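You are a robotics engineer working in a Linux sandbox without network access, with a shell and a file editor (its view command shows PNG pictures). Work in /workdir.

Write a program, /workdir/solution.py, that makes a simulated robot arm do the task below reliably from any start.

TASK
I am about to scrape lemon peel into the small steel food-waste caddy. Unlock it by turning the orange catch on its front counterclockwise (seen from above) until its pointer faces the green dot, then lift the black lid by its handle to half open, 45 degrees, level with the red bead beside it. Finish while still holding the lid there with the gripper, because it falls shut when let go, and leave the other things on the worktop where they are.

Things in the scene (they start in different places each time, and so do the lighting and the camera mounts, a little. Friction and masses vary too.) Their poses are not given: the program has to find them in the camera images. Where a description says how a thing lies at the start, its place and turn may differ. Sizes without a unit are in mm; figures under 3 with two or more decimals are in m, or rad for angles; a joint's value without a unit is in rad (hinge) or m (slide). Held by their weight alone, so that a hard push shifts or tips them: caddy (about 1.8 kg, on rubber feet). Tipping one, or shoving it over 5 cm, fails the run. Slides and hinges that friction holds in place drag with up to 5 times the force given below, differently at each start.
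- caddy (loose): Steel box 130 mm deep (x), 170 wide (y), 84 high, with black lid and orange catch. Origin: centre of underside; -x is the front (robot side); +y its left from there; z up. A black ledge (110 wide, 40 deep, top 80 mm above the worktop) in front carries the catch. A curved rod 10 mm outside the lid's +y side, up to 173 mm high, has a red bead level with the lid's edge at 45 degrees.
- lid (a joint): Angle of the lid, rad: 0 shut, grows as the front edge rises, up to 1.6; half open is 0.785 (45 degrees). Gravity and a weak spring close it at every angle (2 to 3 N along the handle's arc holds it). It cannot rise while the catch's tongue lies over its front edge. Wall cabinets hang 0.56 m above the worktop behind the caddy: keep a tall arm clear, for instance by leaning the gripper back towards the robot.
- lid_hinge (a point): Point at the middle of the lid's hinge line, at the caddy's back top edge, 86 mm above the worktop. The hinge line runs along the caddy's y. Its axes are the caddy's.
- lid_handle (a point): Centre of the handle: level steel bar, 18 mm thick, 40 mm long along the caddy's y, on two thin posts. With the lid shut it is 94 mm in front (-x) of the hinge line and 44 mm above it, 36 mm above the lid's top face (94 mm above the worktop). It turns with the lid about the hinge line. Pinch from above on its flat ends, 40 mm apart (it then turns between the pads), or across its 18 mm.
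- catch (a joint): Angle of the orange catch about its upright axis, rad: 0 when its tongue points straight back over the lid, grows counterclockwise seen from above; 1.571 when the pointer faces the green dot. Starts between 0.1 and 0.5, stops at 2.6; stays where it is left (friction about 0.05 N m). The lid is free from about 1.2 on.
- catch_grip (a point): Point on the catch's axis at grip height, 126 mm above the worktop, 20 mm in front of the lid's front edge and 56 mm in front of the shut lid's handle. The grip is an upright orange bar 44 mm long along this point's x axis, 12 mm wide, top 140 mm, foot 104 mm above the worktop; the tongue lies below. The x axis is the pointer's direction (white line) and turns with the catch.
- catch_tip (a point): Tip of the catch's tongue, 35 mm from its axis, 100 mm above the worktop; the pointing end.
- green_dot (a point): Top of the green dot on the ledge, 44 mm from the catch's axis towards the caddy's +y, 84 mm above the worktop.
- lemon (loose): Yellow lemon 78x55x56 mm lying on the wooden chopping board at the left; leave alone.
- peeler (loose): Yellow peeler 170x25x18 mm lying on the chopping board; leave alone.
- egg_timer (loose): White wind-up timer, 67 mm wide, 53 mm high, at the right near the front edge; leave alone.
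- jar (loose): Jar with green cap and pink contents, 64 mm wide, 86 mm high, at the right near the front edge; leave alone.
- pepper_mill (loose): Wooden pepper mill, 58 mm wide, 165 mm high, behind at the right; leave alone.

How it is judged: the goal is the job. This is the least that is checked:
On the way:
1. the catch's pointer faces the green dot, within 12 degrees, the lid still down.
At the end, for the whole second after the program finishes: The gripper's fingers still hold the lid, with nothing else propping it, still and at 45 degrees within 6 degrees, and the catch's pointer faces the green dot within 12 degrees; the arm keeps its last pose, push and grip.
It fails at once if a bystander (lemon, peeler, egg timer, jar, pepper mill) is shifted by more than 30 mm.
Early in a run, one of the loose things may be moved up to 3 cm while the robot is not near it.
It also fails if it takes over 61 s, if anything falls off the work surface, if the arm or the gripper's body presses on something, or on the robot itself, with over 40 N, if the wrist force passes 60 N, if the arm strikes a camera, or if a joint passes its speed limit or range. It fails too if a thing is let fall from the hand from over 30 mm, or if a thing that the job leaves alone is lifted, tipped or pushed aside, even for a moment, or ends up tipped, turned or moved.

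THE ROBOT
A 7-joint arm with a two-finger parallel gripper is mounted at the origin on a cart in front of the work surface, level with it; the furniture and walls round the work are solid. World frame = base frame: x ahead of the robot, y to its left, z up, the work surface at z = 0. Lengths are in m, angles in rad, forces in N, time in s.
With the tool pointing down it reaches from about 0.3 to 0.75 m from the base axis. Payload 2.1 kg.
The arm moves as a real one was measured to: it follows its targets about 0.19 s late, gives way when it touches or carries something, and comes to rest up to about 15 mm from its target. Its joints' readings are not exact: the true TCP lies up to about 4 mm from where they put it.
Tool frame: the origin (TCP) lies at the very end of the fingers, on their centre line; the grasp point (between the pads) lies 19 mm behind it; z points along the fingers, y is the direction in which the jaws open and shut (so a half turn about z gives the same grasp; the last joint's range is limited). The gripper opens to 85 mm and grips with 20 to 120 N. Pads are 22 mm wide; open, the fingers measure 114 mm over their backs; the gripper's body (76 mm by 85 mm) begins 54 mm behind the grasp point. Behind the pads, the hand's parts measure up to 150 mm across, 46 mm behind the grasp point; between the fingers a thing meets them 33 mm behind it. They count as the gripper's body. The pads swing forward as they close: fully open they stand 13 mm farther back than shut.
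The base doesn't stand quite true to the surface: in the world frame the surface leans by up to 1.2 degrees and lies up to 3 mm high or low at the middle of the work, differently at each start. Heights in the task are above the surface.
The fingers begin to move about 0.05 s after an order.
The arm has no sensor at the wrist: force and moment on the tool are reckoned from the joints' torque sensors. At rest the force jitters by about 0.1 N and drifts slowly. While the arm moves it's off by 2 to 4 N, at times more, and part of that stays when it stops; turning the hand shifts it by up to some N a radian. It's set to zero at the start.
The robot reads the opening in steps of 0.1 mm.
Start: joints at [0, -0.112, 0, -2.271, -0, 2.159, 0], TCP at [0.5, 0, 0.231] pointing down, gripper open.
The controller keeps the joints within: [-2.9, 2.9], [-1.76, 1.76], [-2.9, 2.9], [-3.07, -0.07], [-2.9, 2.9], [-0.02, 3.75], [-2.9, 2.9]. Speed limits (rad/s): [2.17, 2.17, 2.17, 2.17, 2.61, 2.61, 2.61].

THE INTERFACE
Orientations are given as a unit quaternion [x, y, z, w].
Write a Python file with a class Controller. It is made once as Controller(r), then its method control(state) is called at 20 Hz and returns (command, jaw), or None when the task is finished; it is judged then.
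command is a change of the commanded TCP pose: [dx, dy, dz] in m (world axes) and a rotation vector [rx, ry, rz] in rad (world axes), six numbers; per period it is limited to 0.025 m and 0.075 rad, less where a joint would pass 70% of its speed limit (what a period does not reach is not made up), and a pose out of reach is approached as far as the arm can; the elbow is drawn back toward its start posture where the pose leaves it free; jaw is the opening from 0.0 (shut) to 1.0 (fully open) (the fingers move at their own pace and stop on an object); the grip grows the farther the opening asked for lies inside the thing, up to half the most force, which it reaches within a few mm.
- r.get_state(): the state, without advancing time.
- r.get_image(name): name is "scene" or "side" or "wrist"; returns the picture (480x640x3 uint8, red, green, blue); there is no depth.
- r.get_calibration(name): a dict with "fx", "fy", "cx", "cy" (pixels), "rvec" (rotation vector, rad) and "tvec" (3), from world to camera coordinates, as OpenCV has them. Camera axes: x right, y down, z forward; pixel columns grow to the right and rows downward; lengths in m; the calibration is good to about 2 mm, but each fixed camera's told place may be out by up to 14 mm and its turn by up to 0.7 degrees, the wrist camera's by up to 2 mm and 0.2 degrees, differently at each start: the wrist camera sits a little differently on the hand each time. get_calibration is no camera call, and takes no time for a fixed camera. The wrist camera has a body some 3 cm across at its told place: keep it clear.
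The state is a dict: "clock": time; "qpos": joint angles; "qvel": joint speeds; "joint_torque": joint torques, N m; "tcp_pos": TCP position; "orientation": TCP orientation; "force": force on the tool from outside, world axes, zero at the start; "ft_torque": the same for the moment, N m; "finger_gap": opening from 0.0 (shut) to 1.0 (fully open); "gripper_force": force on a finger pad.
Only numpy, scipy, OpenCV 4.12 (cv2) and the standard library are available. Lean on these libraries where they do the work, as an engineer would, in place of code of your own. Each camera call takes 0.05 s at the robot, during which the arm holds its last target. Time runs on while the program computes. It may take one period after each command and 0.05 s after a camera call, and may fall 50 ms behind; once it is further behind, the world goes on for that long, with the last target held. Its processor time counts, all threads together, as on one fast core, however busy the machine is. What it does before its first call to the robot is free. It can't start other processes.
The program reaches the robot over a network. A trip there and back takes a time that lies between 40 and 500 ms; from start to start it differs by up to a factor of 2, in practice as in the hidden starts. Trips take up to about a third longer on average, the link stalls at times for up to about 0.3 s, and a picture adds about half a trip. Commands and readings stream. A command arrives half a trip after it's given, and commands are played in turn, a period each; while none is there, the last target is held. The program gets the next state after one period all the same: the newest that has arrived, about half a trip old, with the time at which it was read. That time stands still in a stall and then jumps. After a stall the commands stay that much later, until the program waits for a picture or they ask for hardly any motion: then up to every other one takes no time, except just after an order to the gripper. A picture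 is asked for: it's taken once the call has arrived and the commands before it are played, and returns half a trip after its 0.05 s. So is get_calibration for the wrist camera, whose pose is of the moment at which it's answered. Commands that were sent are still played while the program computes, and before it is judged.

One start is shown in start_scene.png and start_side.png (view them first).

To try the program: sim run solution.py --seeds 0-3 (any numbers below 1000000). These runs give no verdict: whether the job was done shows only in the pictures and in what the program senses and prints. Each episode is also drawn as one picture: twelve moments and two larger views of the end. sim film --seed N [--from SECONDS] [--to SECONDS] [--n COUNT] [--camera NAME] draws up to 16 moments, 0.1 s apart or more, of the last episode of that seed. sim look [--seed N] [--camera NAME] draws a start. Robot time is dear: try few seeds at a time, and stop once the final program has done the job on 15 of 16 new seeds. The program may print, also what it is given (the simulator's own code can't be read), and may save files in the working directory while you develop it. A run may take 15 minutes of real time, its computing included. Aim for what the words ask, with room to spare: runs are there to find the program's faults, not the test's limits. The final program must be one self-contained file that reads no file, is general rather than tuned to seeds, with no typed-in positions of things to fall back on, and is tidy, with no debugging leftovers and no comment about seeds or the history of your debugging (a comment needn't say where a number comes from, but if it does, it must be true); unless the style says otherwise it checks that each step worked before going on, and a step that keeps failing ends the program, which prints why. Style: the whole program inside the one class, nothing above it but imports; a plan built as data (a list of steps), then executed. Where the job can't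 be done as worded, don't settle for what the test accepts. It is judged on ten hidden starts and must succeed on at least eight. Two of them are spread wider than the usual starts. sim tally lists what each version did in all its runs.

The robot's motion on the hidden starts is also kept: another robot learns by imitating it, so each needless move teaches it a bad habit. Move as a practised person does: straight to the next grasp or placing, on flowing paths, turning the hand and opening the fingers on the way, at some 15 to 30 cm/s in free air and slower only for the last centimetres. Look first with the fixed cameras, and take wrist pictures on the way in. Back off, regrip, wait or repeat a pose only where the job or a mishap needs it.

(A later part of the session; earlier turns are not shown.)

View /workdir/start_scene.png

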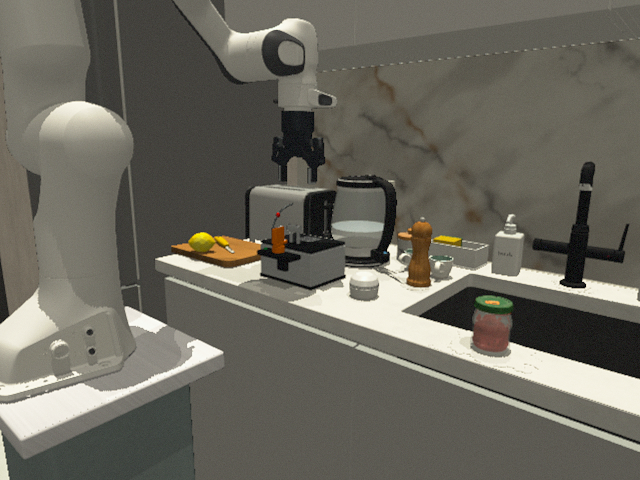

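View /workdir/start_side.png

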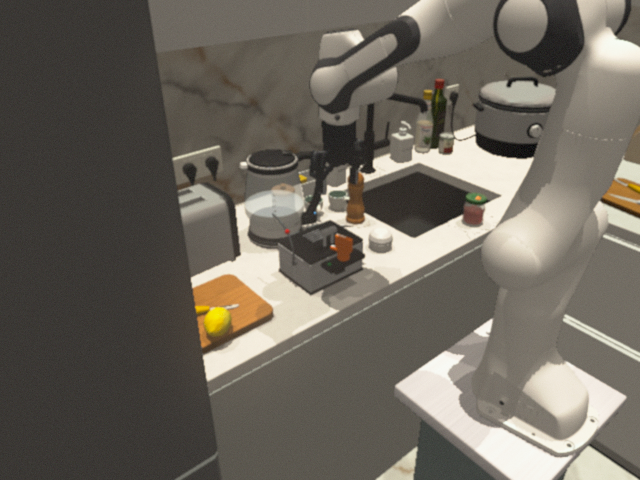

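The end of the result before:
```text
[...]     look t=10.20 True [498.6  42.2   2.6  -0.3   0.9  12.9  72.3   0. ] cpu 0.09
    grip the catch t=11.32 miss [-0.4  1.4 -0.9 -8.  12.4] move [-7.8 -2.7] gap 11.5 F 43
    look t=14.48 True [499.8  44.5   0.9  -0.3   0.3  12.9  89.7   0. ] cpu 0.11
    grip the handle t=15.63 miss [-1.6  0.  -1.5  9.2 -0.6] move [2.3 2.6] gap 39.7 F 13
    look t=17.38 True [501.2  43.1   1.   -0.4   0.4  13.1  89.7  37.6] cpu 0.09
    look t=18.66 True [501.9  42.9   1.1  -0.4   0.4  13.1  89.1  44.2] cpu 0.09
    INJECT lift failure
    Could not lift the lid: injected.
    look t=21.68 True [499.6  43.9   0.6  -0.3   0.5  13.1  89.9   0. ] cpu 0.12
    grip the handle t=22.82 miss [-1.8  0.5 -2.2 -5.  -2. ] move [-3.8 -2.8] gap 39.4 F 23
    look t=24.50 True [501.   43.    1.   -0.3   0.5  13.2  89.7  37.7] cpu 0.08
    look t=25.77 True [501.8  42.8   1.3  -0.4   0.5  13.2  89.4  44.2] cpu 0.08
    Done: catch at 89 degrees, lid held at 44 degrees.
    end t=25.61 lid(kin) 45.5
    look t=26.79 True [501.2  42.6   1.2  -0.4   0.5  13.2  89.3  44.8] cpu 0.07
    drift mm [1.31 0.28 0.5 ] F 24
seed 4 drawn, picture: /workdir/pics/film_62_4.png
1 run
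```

```bash
cd /workdir; sed -n 1,215p solution.py; awk 'length>120' solution.py; python3 -m pyflakes solution.py 2>&1 | head -3
```

```bash
cd /workdir; md5sum solution.py; sim run solution.py --seeds 2000-2007 | grep -v printed
```

```text
import itertools

import cv2
import numpy as np
from scipy.ndimage import map_coordinates
from scipy.optimize import least_squares
from scipy.signal.windows import tukey
from scipy.spatial.transform import Rotation


class Controller:
    """Turns the caddy's catch to the green dot, then holds its lid half open.

    A caddy pose is [x, y, z, roll, pitch, yaw, catch angle, lid angle]. Its frame has the
    caddy's axes and its origin on the worktop below the catch's axis.
    A hand pose is [x, y, z, yaw, lean]: the TCP, the turn about the vertical, and the
    lean of the hand back from the vertical.
    """

    # The caddy, in its frame.
    BODY, CATCH, LID = range(3)
    CATCH_GRIP = np.array([0.0, 0.0, 0.126])
    CATCH_MIDDLE = np.array([0.0, 0.0, 0.112])
    HANDLE = np.array([0.056, 0.0, 0.130])
    HINGE = np.array([0.150, 0.0, 0.086])
    DOT = np.array([0.0, 0.044, 0.084])
    BEAD = np.array([0.092, 0.095, 0.149])
    CATCH_OPEN = np.pi / 2
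    LID_OPEN = np.pi / 4

    # First hue, last hue and least saturation, on OpenCV's scales.
    COLOURS = {"orange": (6, 20, 150), "pale orange": (6, 22, 115), "green": (45, 85, 60), "red": (-5, 4, 150)}
    # What a wrist picture is to measure: the change of each pose entry that costs the fit one pixel.
    # "place" keeps the known catch angle, since a finger can hide the pointer from right above it.
    SPREADS = {"catch": np.array([1.0, 1.0, 0.006, 0.004, 0.004, 10.0, 10.0, 1e-4]),
               "place": np.array([1.0, 1.0, 0.006, 0.004, 0.004, 10.0, 0.005, 1e-4]),
               "lid": np.array([0.003, 0.003, 0.0003, 0.001, 0.001, 0.01, 0.03, 1.0])}

    # The robot.
    PERIOD = 0.05
    STROKE = 0.085
    MAX_SHIFT, MAX_TURN = 0.024, 0.073      # per period
    TRAVEL_SPEED, DESCENT_SPEED = 0.22, 0.15
    TURN_SPEED, LID_SPEED = 1.35, 0.8
    RAMP = 0.3                              # time to speed up or slow down
    HOVER = 0.172                           # TCP height that clears catch and handle
    FORCE_LIMIT = 25.0
    # Friction and load leave the hand short of its target; the leads make up for that.
    DESCENT_LEAD = np.array([0.0025, 0.0, 0.0015, 0.0, 0.017])
    TURN_LEAD = 0.02
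    ARC_LEAD, RISE_LEAD = 0.017, 0.006
    REST_BAND = np.array([0.008, 0.004, 0.008, 0.03, 0.04])

    EARLY = 5.0                             # time after setting off in which the caddy may be pushed
    TRIES = 3
    LAST_RETRY = 45.0

    class Failed(Exception):
        """A step did not do what it should."""

    def __init__(self, r):
        cv2.setNumThreads(1)
        self.r = r
        self.pieces = self.caddy_pieces()
        self.caddy = None
        self.picture = None
        self.first_seen = None
        self.grasp = None
        self.state = r.get_state()
        self.target = self.hand()
        self.offset = np.zeros(5)
        self.sent_position = self.target[:3].copy()
        self.sent_rotation = Rotation.from_quat(self.state["orientation"])
        self.opening = self.STROKE

        catch = dict(point=self.CATCH_GRIP, link=self.CATCH, width=0.012, depth=0.017,
                     lean=0.0, opening=0.044, squeeze=0.0015, measure="place")
        handle = dict(point=self.HANDLE, link=self.LID, width=0.040, depth=0.019,
                      lean=0.22, opening=0.066, squeeze=0.001, measure="catch")
        # Each step: its name, its action and argument, and the step to go back to if it fails.
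        self.plan = [
            ("find the caddy", self.survey, None, "find the caddy"),
            ("reach for the catch", self.reach, catch, "find the caddy"),
            ("see the caddy at rest", self.watch, None, "find the caddy"),
            ("grip the catch", self.grip, catch, "reach for the catch"),
            ("turn the catch", self.turn, catch, "reach for the catch"),
            ("reach for the handle", self.reach, handle, "find the caddy"),
            ("confirm the catch", self.confirm_catch, None, "reach for the catch"),
            ("grip the handle", self.grip, handle, "reach for the handle"),
            ("lift the lid", self.lift, handle, "reach for the handle"),
        ]
        self.commands = self.execute()

    def control(self, state):
        self.state = state
        return next(self.commands, None)

    def execute(self):
        """Runs the plan. An action yields commands and raises Failed if its check does not hold."""
        names = [step[0] for step in self.plan]
        failures = dict.fromkeys(names, 0)
        index = 0
        while index < len(self.plan):
            name, action, part, back_to = self.plan[index]
            try:
                yield from (action(part) if part else action()) or ()
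                index += 1
            except self.Failed as reason:
                failures[name] += 1
                print(f"Could not {name}: {reason}.")
                if failures[name] >= self.TRIES or self.state["clock"] > self.LAST_RETRY:
                    print("Giving up: out of tries or time.")
                    return
                index = names.index(back_to)
        print(f"Done: catch at {np.degrees(self.caddy[6]):.0f} degrees, "
              f"lid held at {np.degrees(self.caddy[7]):.0f} degrees.")

    # ------------------------------------------------------------------ steps

    def survey(self):
        """Finds the caddy with the fixed cameras and measures it with the wrist camera."""
        rough = self.locate()
        if rough is not None:
            self.caddy = rough
        if self.look("catch"):
            return
        self.require(self.caddy is not None, "no camera shows it")
        overview = np.r_[self.place(self.caddy, [0.04, 0.0, 0.23]), self.caddy[5], 0.0]
        yield from self.travel(overview, self.STROKE)
        self.require(self.look("catch"), "the wrist camera does not show it")

    def reach(self, part):
        """Brings the open hand above a part and measures the caddy again from there."""
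        goal = self.grasp_pose(part)
        goal[2] = self.caddy[2] + self.HOVER
        yield from self.travel(goal, part["opening"])
        self.require(self.look(part["measure"]), "the wrist camera does not show the caddy")

    def watch(self):
        """Stays above the catch until the caddy has been pushed or the time for that is over.

        A push with the fingers round the catch would jam them.
        """
        place, time = self.first_seen
        while np.linalg.norm(self.caddy[:2] - place) < 0.011 and self.state["clock"] < time + self.EARLY:
            picture = self.r.get_image("wrist")
            if np.mean(cv2.absdiff(picture, self.picture) > 60) > 0.01:
                self.require(self.look("place", picture), "the wrist camera has lost it")
            else:
                yield self.command(self.target)

    def grip(self, part):
        """Comes down over a part, lining up on the way, and closes the fingers on it."""
        goal = self.grasp_pose(part)
        move = goal + self.DESCENT_LEAD - self.target
        down = move * [0, 0, 1, 0, 0]
        delay = self.duration(move - down, self.DESCENT_SPEED) - self.RAMP - self.PERIOD
        yield from self.glide([(0.0, move - down), (delay, down)], self.DESCENT_SPEED)
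        yield from self.wait(lambda: self.distance_to(goal) < 0.012, 1.0)
        self.require(self.distance_to(goal) < 0.016, "the hand does not get down to it")
        self.opening = part["width"] - part["squeeze"]
        yield from self.wait(lambda: self.holds(part) and self.still(), 1.5)
        self.require(self.holds(part), f"the fingers stand {1e3 * self.gap():.0f} mm apart")
        self.require(self.distance_to(goal) < 0.010, "the hand is off its middle")
        self.grasp = self.hand()

    def turn(self, part):
        """Turns the gripped catch about its own axis until it points at the dot."""
        start = self.target.copy()
        arm = (self.grasp[:3] - self.place(self.caddy, self.CATCH_GRIP)) * [1, 1, 0]
        heading = self.caddy[5] + self.CATCH_OPEN
        angle = heading - start[3]
        angle += np.sign(angle) * self.TURN_LEAD
        for share in self.profile(abs(angle) / self.TURN_SPEED + self.RAMP):
            swing = Rotation.from_rotvec([0.0, 0.0, share * angle]).apply(arm) - arm
            yield self.command(start + np.r_[swing, share * angle, 0.0])
            self.guard()
        yield from self.wait(lambda: abs(self.hand()[3] - heading) < 0.035, 1.2)
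        self.caddy[6] = self.hand()[3] - self.caddy[5]
        self.require(self.holds(part), "it slipped from the fingers")
        self.confirm_catch()

    def confirm_catch(self):
        error = np.degrees(self.caddy[6] - self.CATCH_OPEN)
        self.require(abs(error) < 7.0, f"it points {error:.0f} degrees off the dot")

    def lift(self, part):
        """Opens the lid to half way; if that fails, sets it down again before anything lets go."""
        try:
            yield from self.open_lid(part)
        except self.Failed:
            if self.holds(part):
                start, angle = self.target.copy(), self.felt_lid_angle()
                for share in self.profile(abs(angle) / self.LID_SPEED + 2 * self.RAMP):
                    slack = (1 - share) * (start - self.on_arc(angle, 0.0))
                    yield self.command(self.on_arc((1 - share) * angle, 0.0) + slack)
                yield from self.wait(lambda: self.felt_lid_angle() < 0.1 and self.still(), 1.0)
            self.caddy[7] = 0.0
            raise

    def open_lid(self, part):
        """Carries the handle along its arc, the bar turning between the pads, and checks by eye."""
        slack = (self.target - self.grasp) * [1, 1, 1, 0, 0]
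        angle = self.LID_OPEN
        for k, share in enumerate(self.profile(angle / self.LID_SPEED + self.RAMP), 1):
            pull = min(1.0, k * self.PERIOD / self.RAMP)
            yield self.command(self.on_arc(share * angle, pull) + (1 - pull) * slack)
            self.guard()
        yield from self.wait(lambda: self.felt_lid_angle() > 0.6 and self.still(), 1.2)
        for _ in range(self.TRIES):
            self.require(self.holds(part), "the handle slipped from the fingers")
            self.require(self.felt_lid_angle() > 0.4, "it does not rise")
            if not self.look("lid"):
                print("The open lid is not clear in the picture; going by the hand's travel.")
            if abs(self.caddy[7] - self.LID_OPEN) < np.radians(2.5) and self.still():
```

```text
b0b6249398e08162e7a95e6640e129f0  solution.py
seed 2000: ran (12.25 s, 0.41 s of it while the program computed)
  peaks (forces smoothed over 0.04 s; joint_speed as a share of its limit): {'wrist_N': 6.64, 'joint_speed': 0.62}
    Done: catch at 89 degrees, lid held at 44 degrees.
seed 2001: ran (13.16 s, 0.5 s of it while the program computed)
  peaks (forces smoothed over 0.04 s; joint_speed as a share of its limit): {'wrist_N': 9.14, 'joint_speed': 0.53}
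    Done: catch at 87 degrees, lid held at 45 degrees.
seed 2002: ran (13.46 s, 0.38 s of it while the program computed)
  peaks (forces smoothed over 0.04 s; joint_speed as a share of its limit): {'wrist_N': 9.46, 'joint_speed': 0.52}
    Done: catch at 89 degrees, lid held at 45 degrees.
seed 2003: ran (14.32 s, 0.34 s of it while the program computed)
  peaks (forces smoothed over 0.04 s; joint_speed as a share of its limit): {'wrist_N': 7.88, 'joint_speed': 0.53}
    Done: catch at 89 degrees, lid held at 46 degrees.
seed 2004: ran (11.75 s, 0.29 s of it while the program computed)
  peaks (forces smoothed over 0.04 s; joint_speed as a share of its limit): {'wrist_N': 6.45, 'joint_speed': 0.66}
    Done: catch at 90 degrees, lid held at 44 degrees.
seed 2005: ran (11.98 s, 0.47 s of it while the program computed)
  peaks (forces smoothed over 0.04 s; joint_speed as a share of its limit): {'wrist_N': 8.01, 'joint_speed': 0.51}
    Done: catch at 89 degrees, lid held at 45 degrees.
seed 2006: ran (12.0 s, 0.17 s of it while the program computed)
  peaks (forces smoothed over 0.04 s; joint_speed as a share of its limit): {'wrist_N': 8.53, 'joint_speed': 0.51}
    Done: catch at 89 degrees, lid held at 44 degrees.
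seed 2007: ran (11.62 s)
  peaks (forces smoothed over 0.04 s; joint_speed as a share of its limit): {'wrist_N': 6.5, 'joint_speed': 0.56}
    Done: catch at 89 degrees, lid held at 45 degrees.
seed 2000 drawn, picture: /workdir/pics/film_70_2000.png
seed 2001 drawn, picture: /workdir/pics/film_70_2001.png
seed 2002 drawn, picture: /workdir/pics/film_70_2002.png
seed 2003 drawn, picture: /workdir/pics/film_70_2003.png
seed 2004 drawn, picture: /workdir/pics/film_70_2004.png
seed 2005 drawn, picture: /workdir/pics/film_70_2005.png
seed 2006 drawn, picture: /workdir/pics/film_70_2006.png
seed 2007 drawn, picture: /workdir/pics/film_70_2007.png
8 run
```

```bash
cd /workdir; sim run solution.py --seeds 2008-2015 | grep -v -e printed -e drawn; python3 - <<'E'
import cv2,glob,numpy as np
for k,(a,b) in enumerate(((2000,2008),(2008,2016))):
    T=[]
    for s in range(a,b):
        im=cv2.imread(sorted(glob.glob(f'pics/film_*_{s}.png'))[-1])[675:]
        T.append((255*(im[:,:1130]/255)**.75).astype(np.uint8)[:400]); cv2.putText(T[-1],str(s),(620,60),0,1,(0,255,255),2)
    cv2.imwrite(f'pics/ends{k}.png',cv2.resize(np.vstack([np.hstack(T[i:i+2]) for i in range(0,8,2)]),None,fx=.85,fy=.85,interpolation=cv2.INTER_AREA))
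E
sim tally | tail -8
```

View /workdir/pics/ends0.png

View /workdir/pics/ends1.png

```text
seed 2008: ran (14.91 s, 0.36 s of it while the program computed)
  peaks (forces smoothed over 0.04 s; joint_speed as a share of its limit): {'wrist_N': 11.26, 'joint_speed': 0.62}
    Done: catch at 89 degrees, lid held at 45 degrees.
seed 2009: ran (12.35 s, 0.23 s of it while the program computed)
  peaks (forces smoothed over 0.04 s; joint_speed as a share of its limit): {'wrist_N': 6.66, 'joint_speed': 0.63}
    Done: catch at 89 degrees, lid held at 45 degrees.
seed 2010: ran (13.11 s, 0.17 s of it while the program computed)
  peaks (forces smoothed over 0.04 s; joint_speed as a share of its limit): {'wrist_N': 8.63, 'joint_speed': 0.64}
    Done: catch at 90 degrees, lid held at 44 degrees.
seed 2011: ran (12.82 s, 0.26 s of it while the program computed)
  peaks (forces smoothed over 0.04 s; joint_speed as a share of its limit): {'wrist_N': 6.42, 'joint_speed': 0.61}
    Done: catch at 89 degrees, lid held at 45 degrees.
seed 2012: ran (13.62 s, 0.32 s of it while the program computed)
  peaks (forces smoothed over 0.04 s; joint_speed as a share of its limit): {'wrist_N': 6.28, 'joint_speed': 0.66}
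    Done: catch at 88 degrees, lid held at 46 degrees.
seed 2013: ran (11.63 s, 0.16 s of it while the program computed)
  peaks (forces smoothed over 0.04 s; joint_speed as a share of its limit): {'wrist_N': 7.06, 'joint_speed': 0.54}
    Done: catch at 88 degrees, lid held at 46 degrees.
seed 2014: ran (12.04 s, 0.07 s of it while the program computed)
  peaks (forces smoothed over 0.04 s; joint_speed as a share of its limit): {'wrist_N': 6.55, 'joint_speed': 0.54}
    Done: catch at 90 degrees, lid held at 45 degrees.
seed 2015: ran (11.74 s, 0.23 s of it while the program computed)
  peaks (forces smoothed over 0.04 s; joint_speed as a share of its limit): {'wrist_N': 9.45, 'joint_speed': 0.54}
    Done: catch at 88 degrees, lid held at 45 degrees.
8 run
version 9, dev/w.py: 12 runs, on seeds 0-11; peak wrist force 0 N, highest fall 0 mm, largest shift of a thing to be left alone 0 mm
version 10, dev/w.py: 12 runs, on seeds 0-11; peak wrist force 0 N, highest fall 0 mm, largest shift of a thing to be left alone 0 mm
version 11, dev/w.py: 12 runs, on seeds 0-11; peak wrist force 2 N, highest fall 0 mm, largest shift of a thing to be left alone 0 mm
version 12, dev/trial.py: 1 runs, on seeds 0; peak wrist force 7 N, highest fall 0 mm, largest shift of a thing to be left alone 0 mm
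version 13, dev/trial.py: 4 runs, on seeds 0-3; peak wrist force 6 N, highest fall 0 mm, largest shift of a thing to be left alone 0 mm
version 14, dev/trial.py: 6 runs, on seeds 106-108,121,129-130; peak wrist force 10 N, highest fall 0 mm, largest shift of a thing to be left alone 0 mm
version 15, dev/inj.py: 1 runs, on seeds 4; peak wrist force 8 N, highest fall 0 mm, largest shift of a thing to be left alone 0 mm
version 16, solution.py as it stands: 16 runs, on seeds 2000-2015; peak wrist force 11 N, highest fall 0 mm, largest shift of a thing to be left alone 0 mm
```

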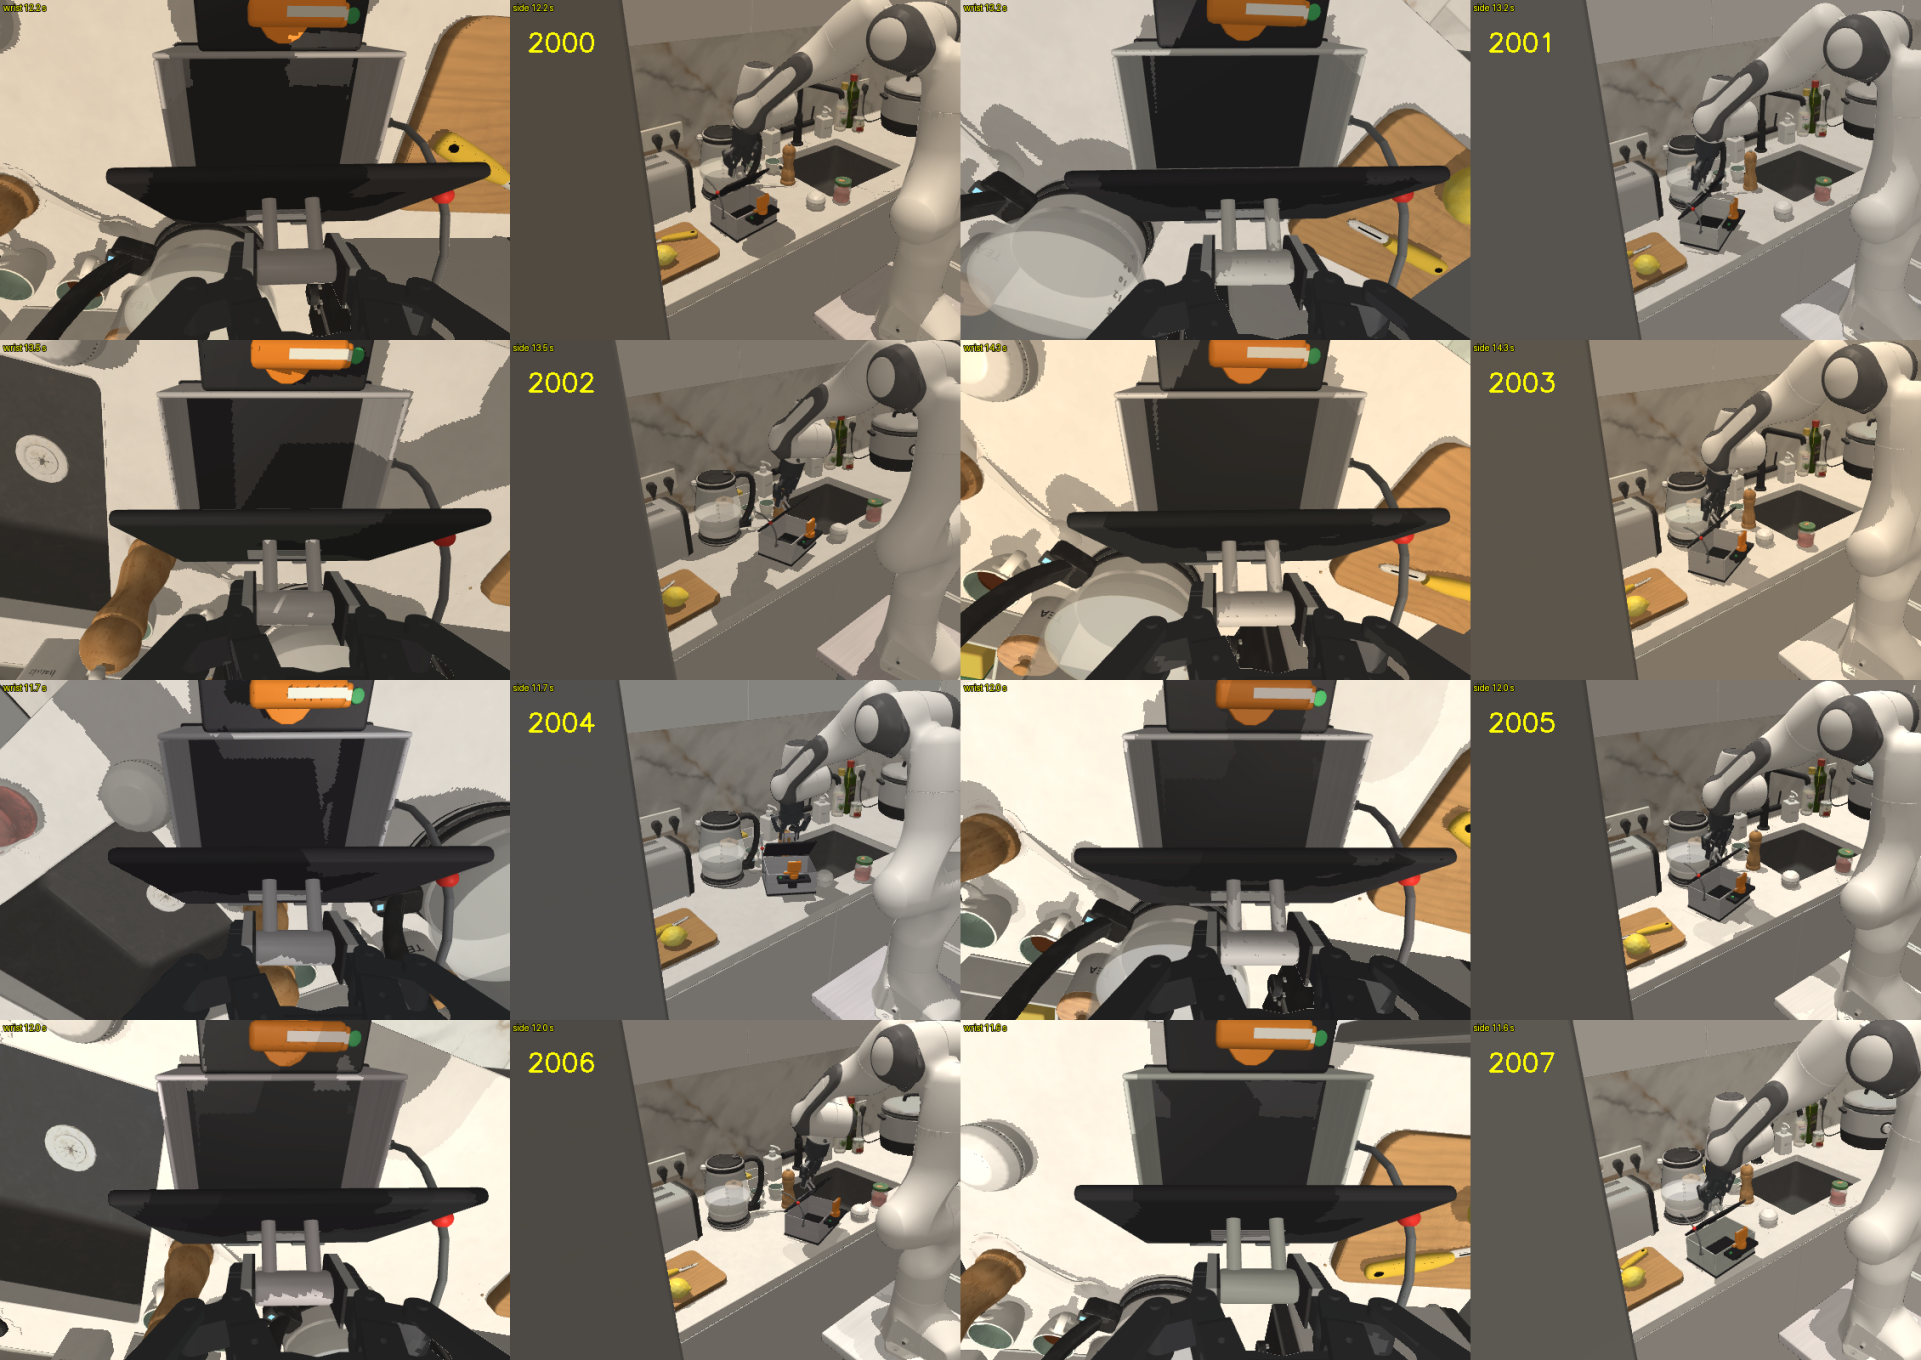

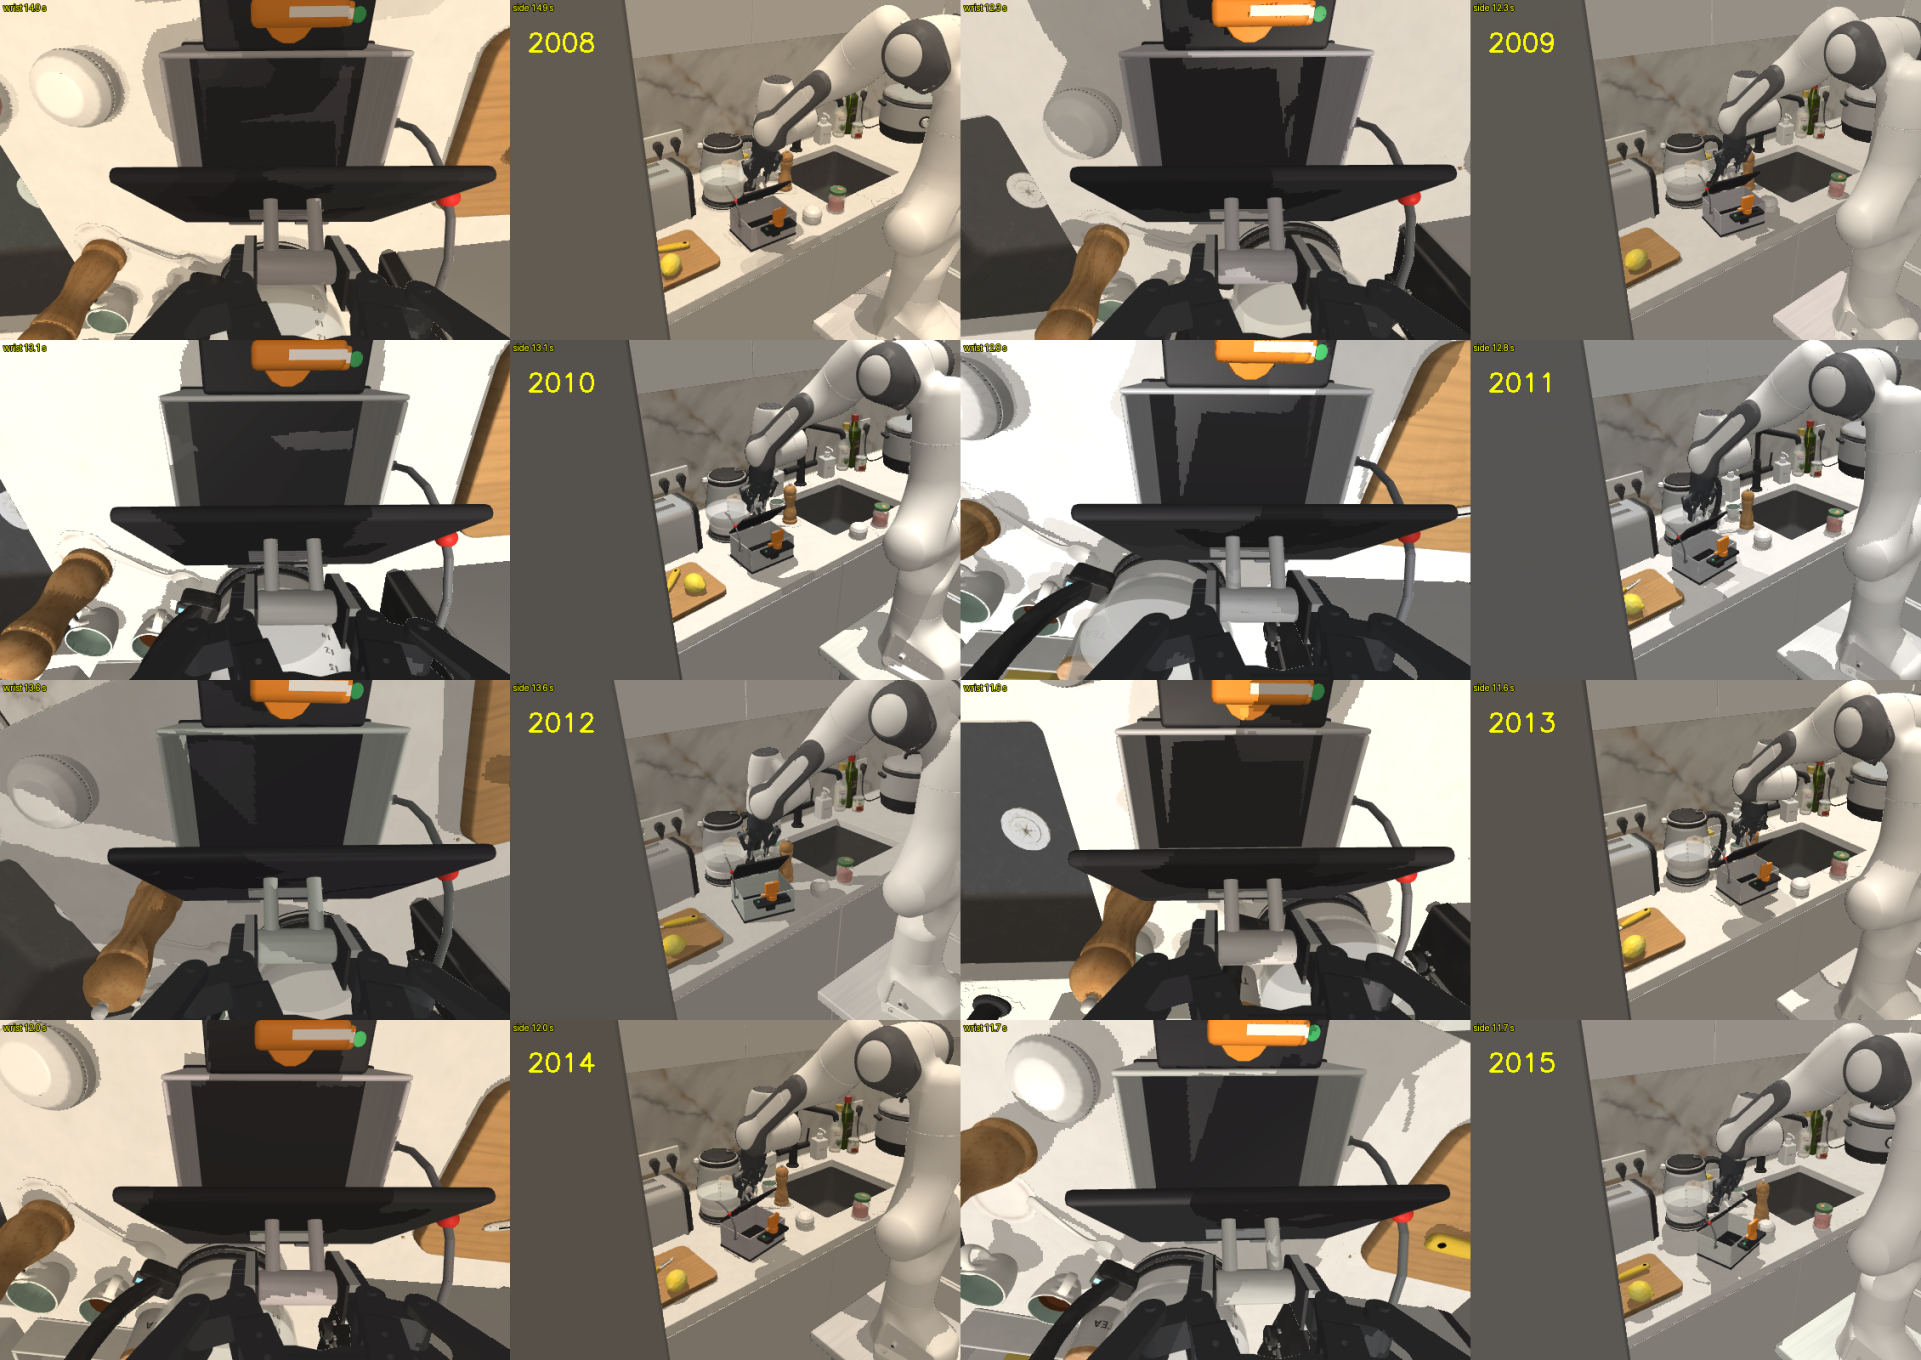

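```bash
cd /workdir; p=$(sim film --seed 2008 --from 3.5 --to 13.5 --n 16 --camera wrist | sed 's/picture: //'); cp $p pics/z.png; sim tally | head -9; md5sum solution.py
```

View /workdir/pics/z.png

```text
versions 1-4: 10 runs
version 5, dev/v1.py: 1 runs, on seeds 0; peak wrist force 9 N, highest fall 0 mm, largest shift of a thing to be left alone 0 mm
version 6, dev/v2.py: 1 runs, on seeds 0; peak wrist force 9 N, highest fall 0 mm, largest shift of a thing to be left alone 0 mm
version 7, dev/v3.py: 1 runs, on seeds 0; peak wrist force 10 N, highest fall 0 mm, largest shift of a thing to be left alone 0 mm
version 8, dev/v4.py: 1 runs, on seeds 0; peak wrist force 16 N, highest fall 0 mm, largest shift of a thing to be left alone 0 mm
version 9, dev/w.py: 12 runs, on seeds 0-11; peak wrist force 0 N, highest fall 0 mm, largest shift of a thing to be left alone 0 mm
version 10, dev/w.py: 12 runs, on seeds 0-11; peak wrist force 0 N, highest fall 0 mm, largest shift of a thing to be left alone 0 mm
version 11, dev/w.py: 12 runs, on seeds 0-11; peak wrist force 2 N, highest fall 0 mm, largest shift of a thing to be left alone 0 mm
version 12, dev/trial.py: 1 runs, on seeds 0; peak wrist force 7 N, highest fall 0 mm, largest shift of a thing to be left alone 0 mm
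b0b6249398e08162e7a95e6640e129f0  solution.py
```

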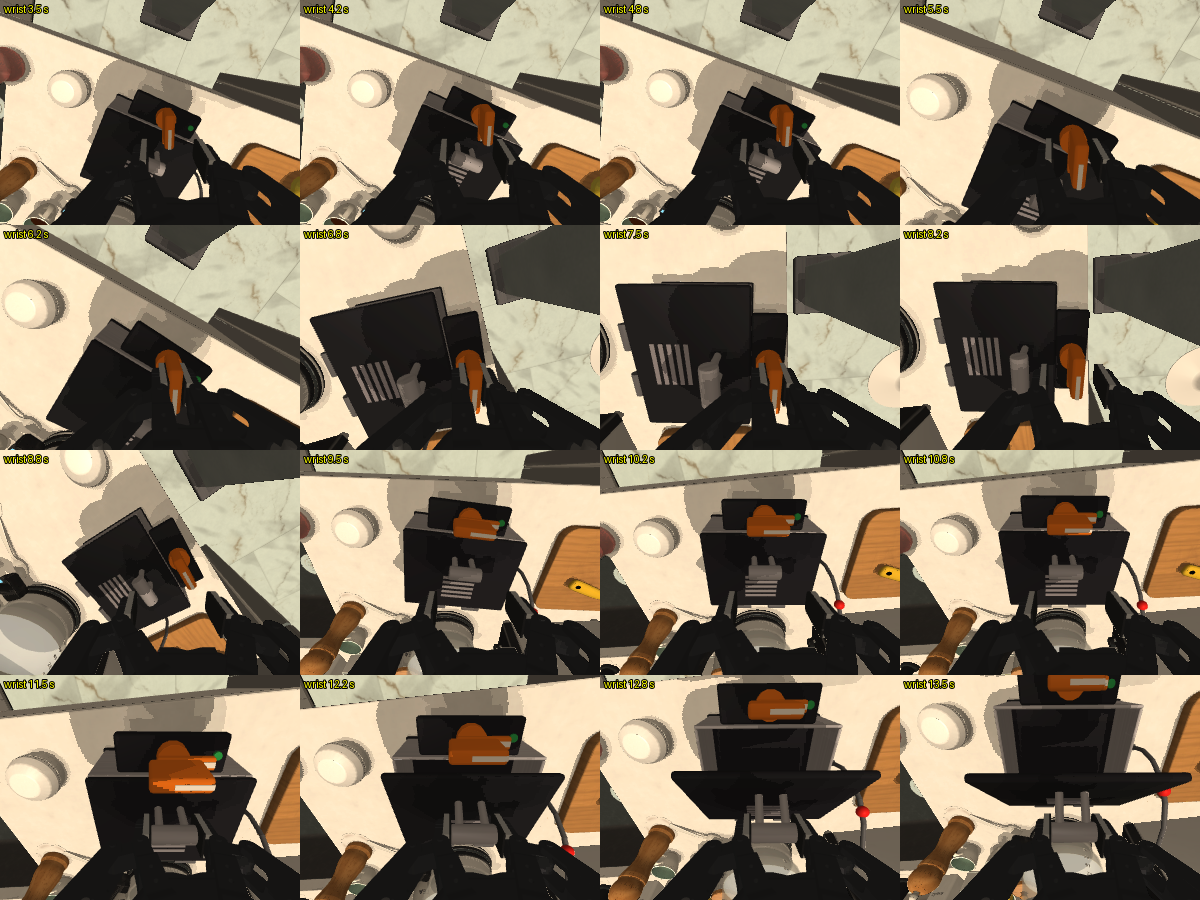

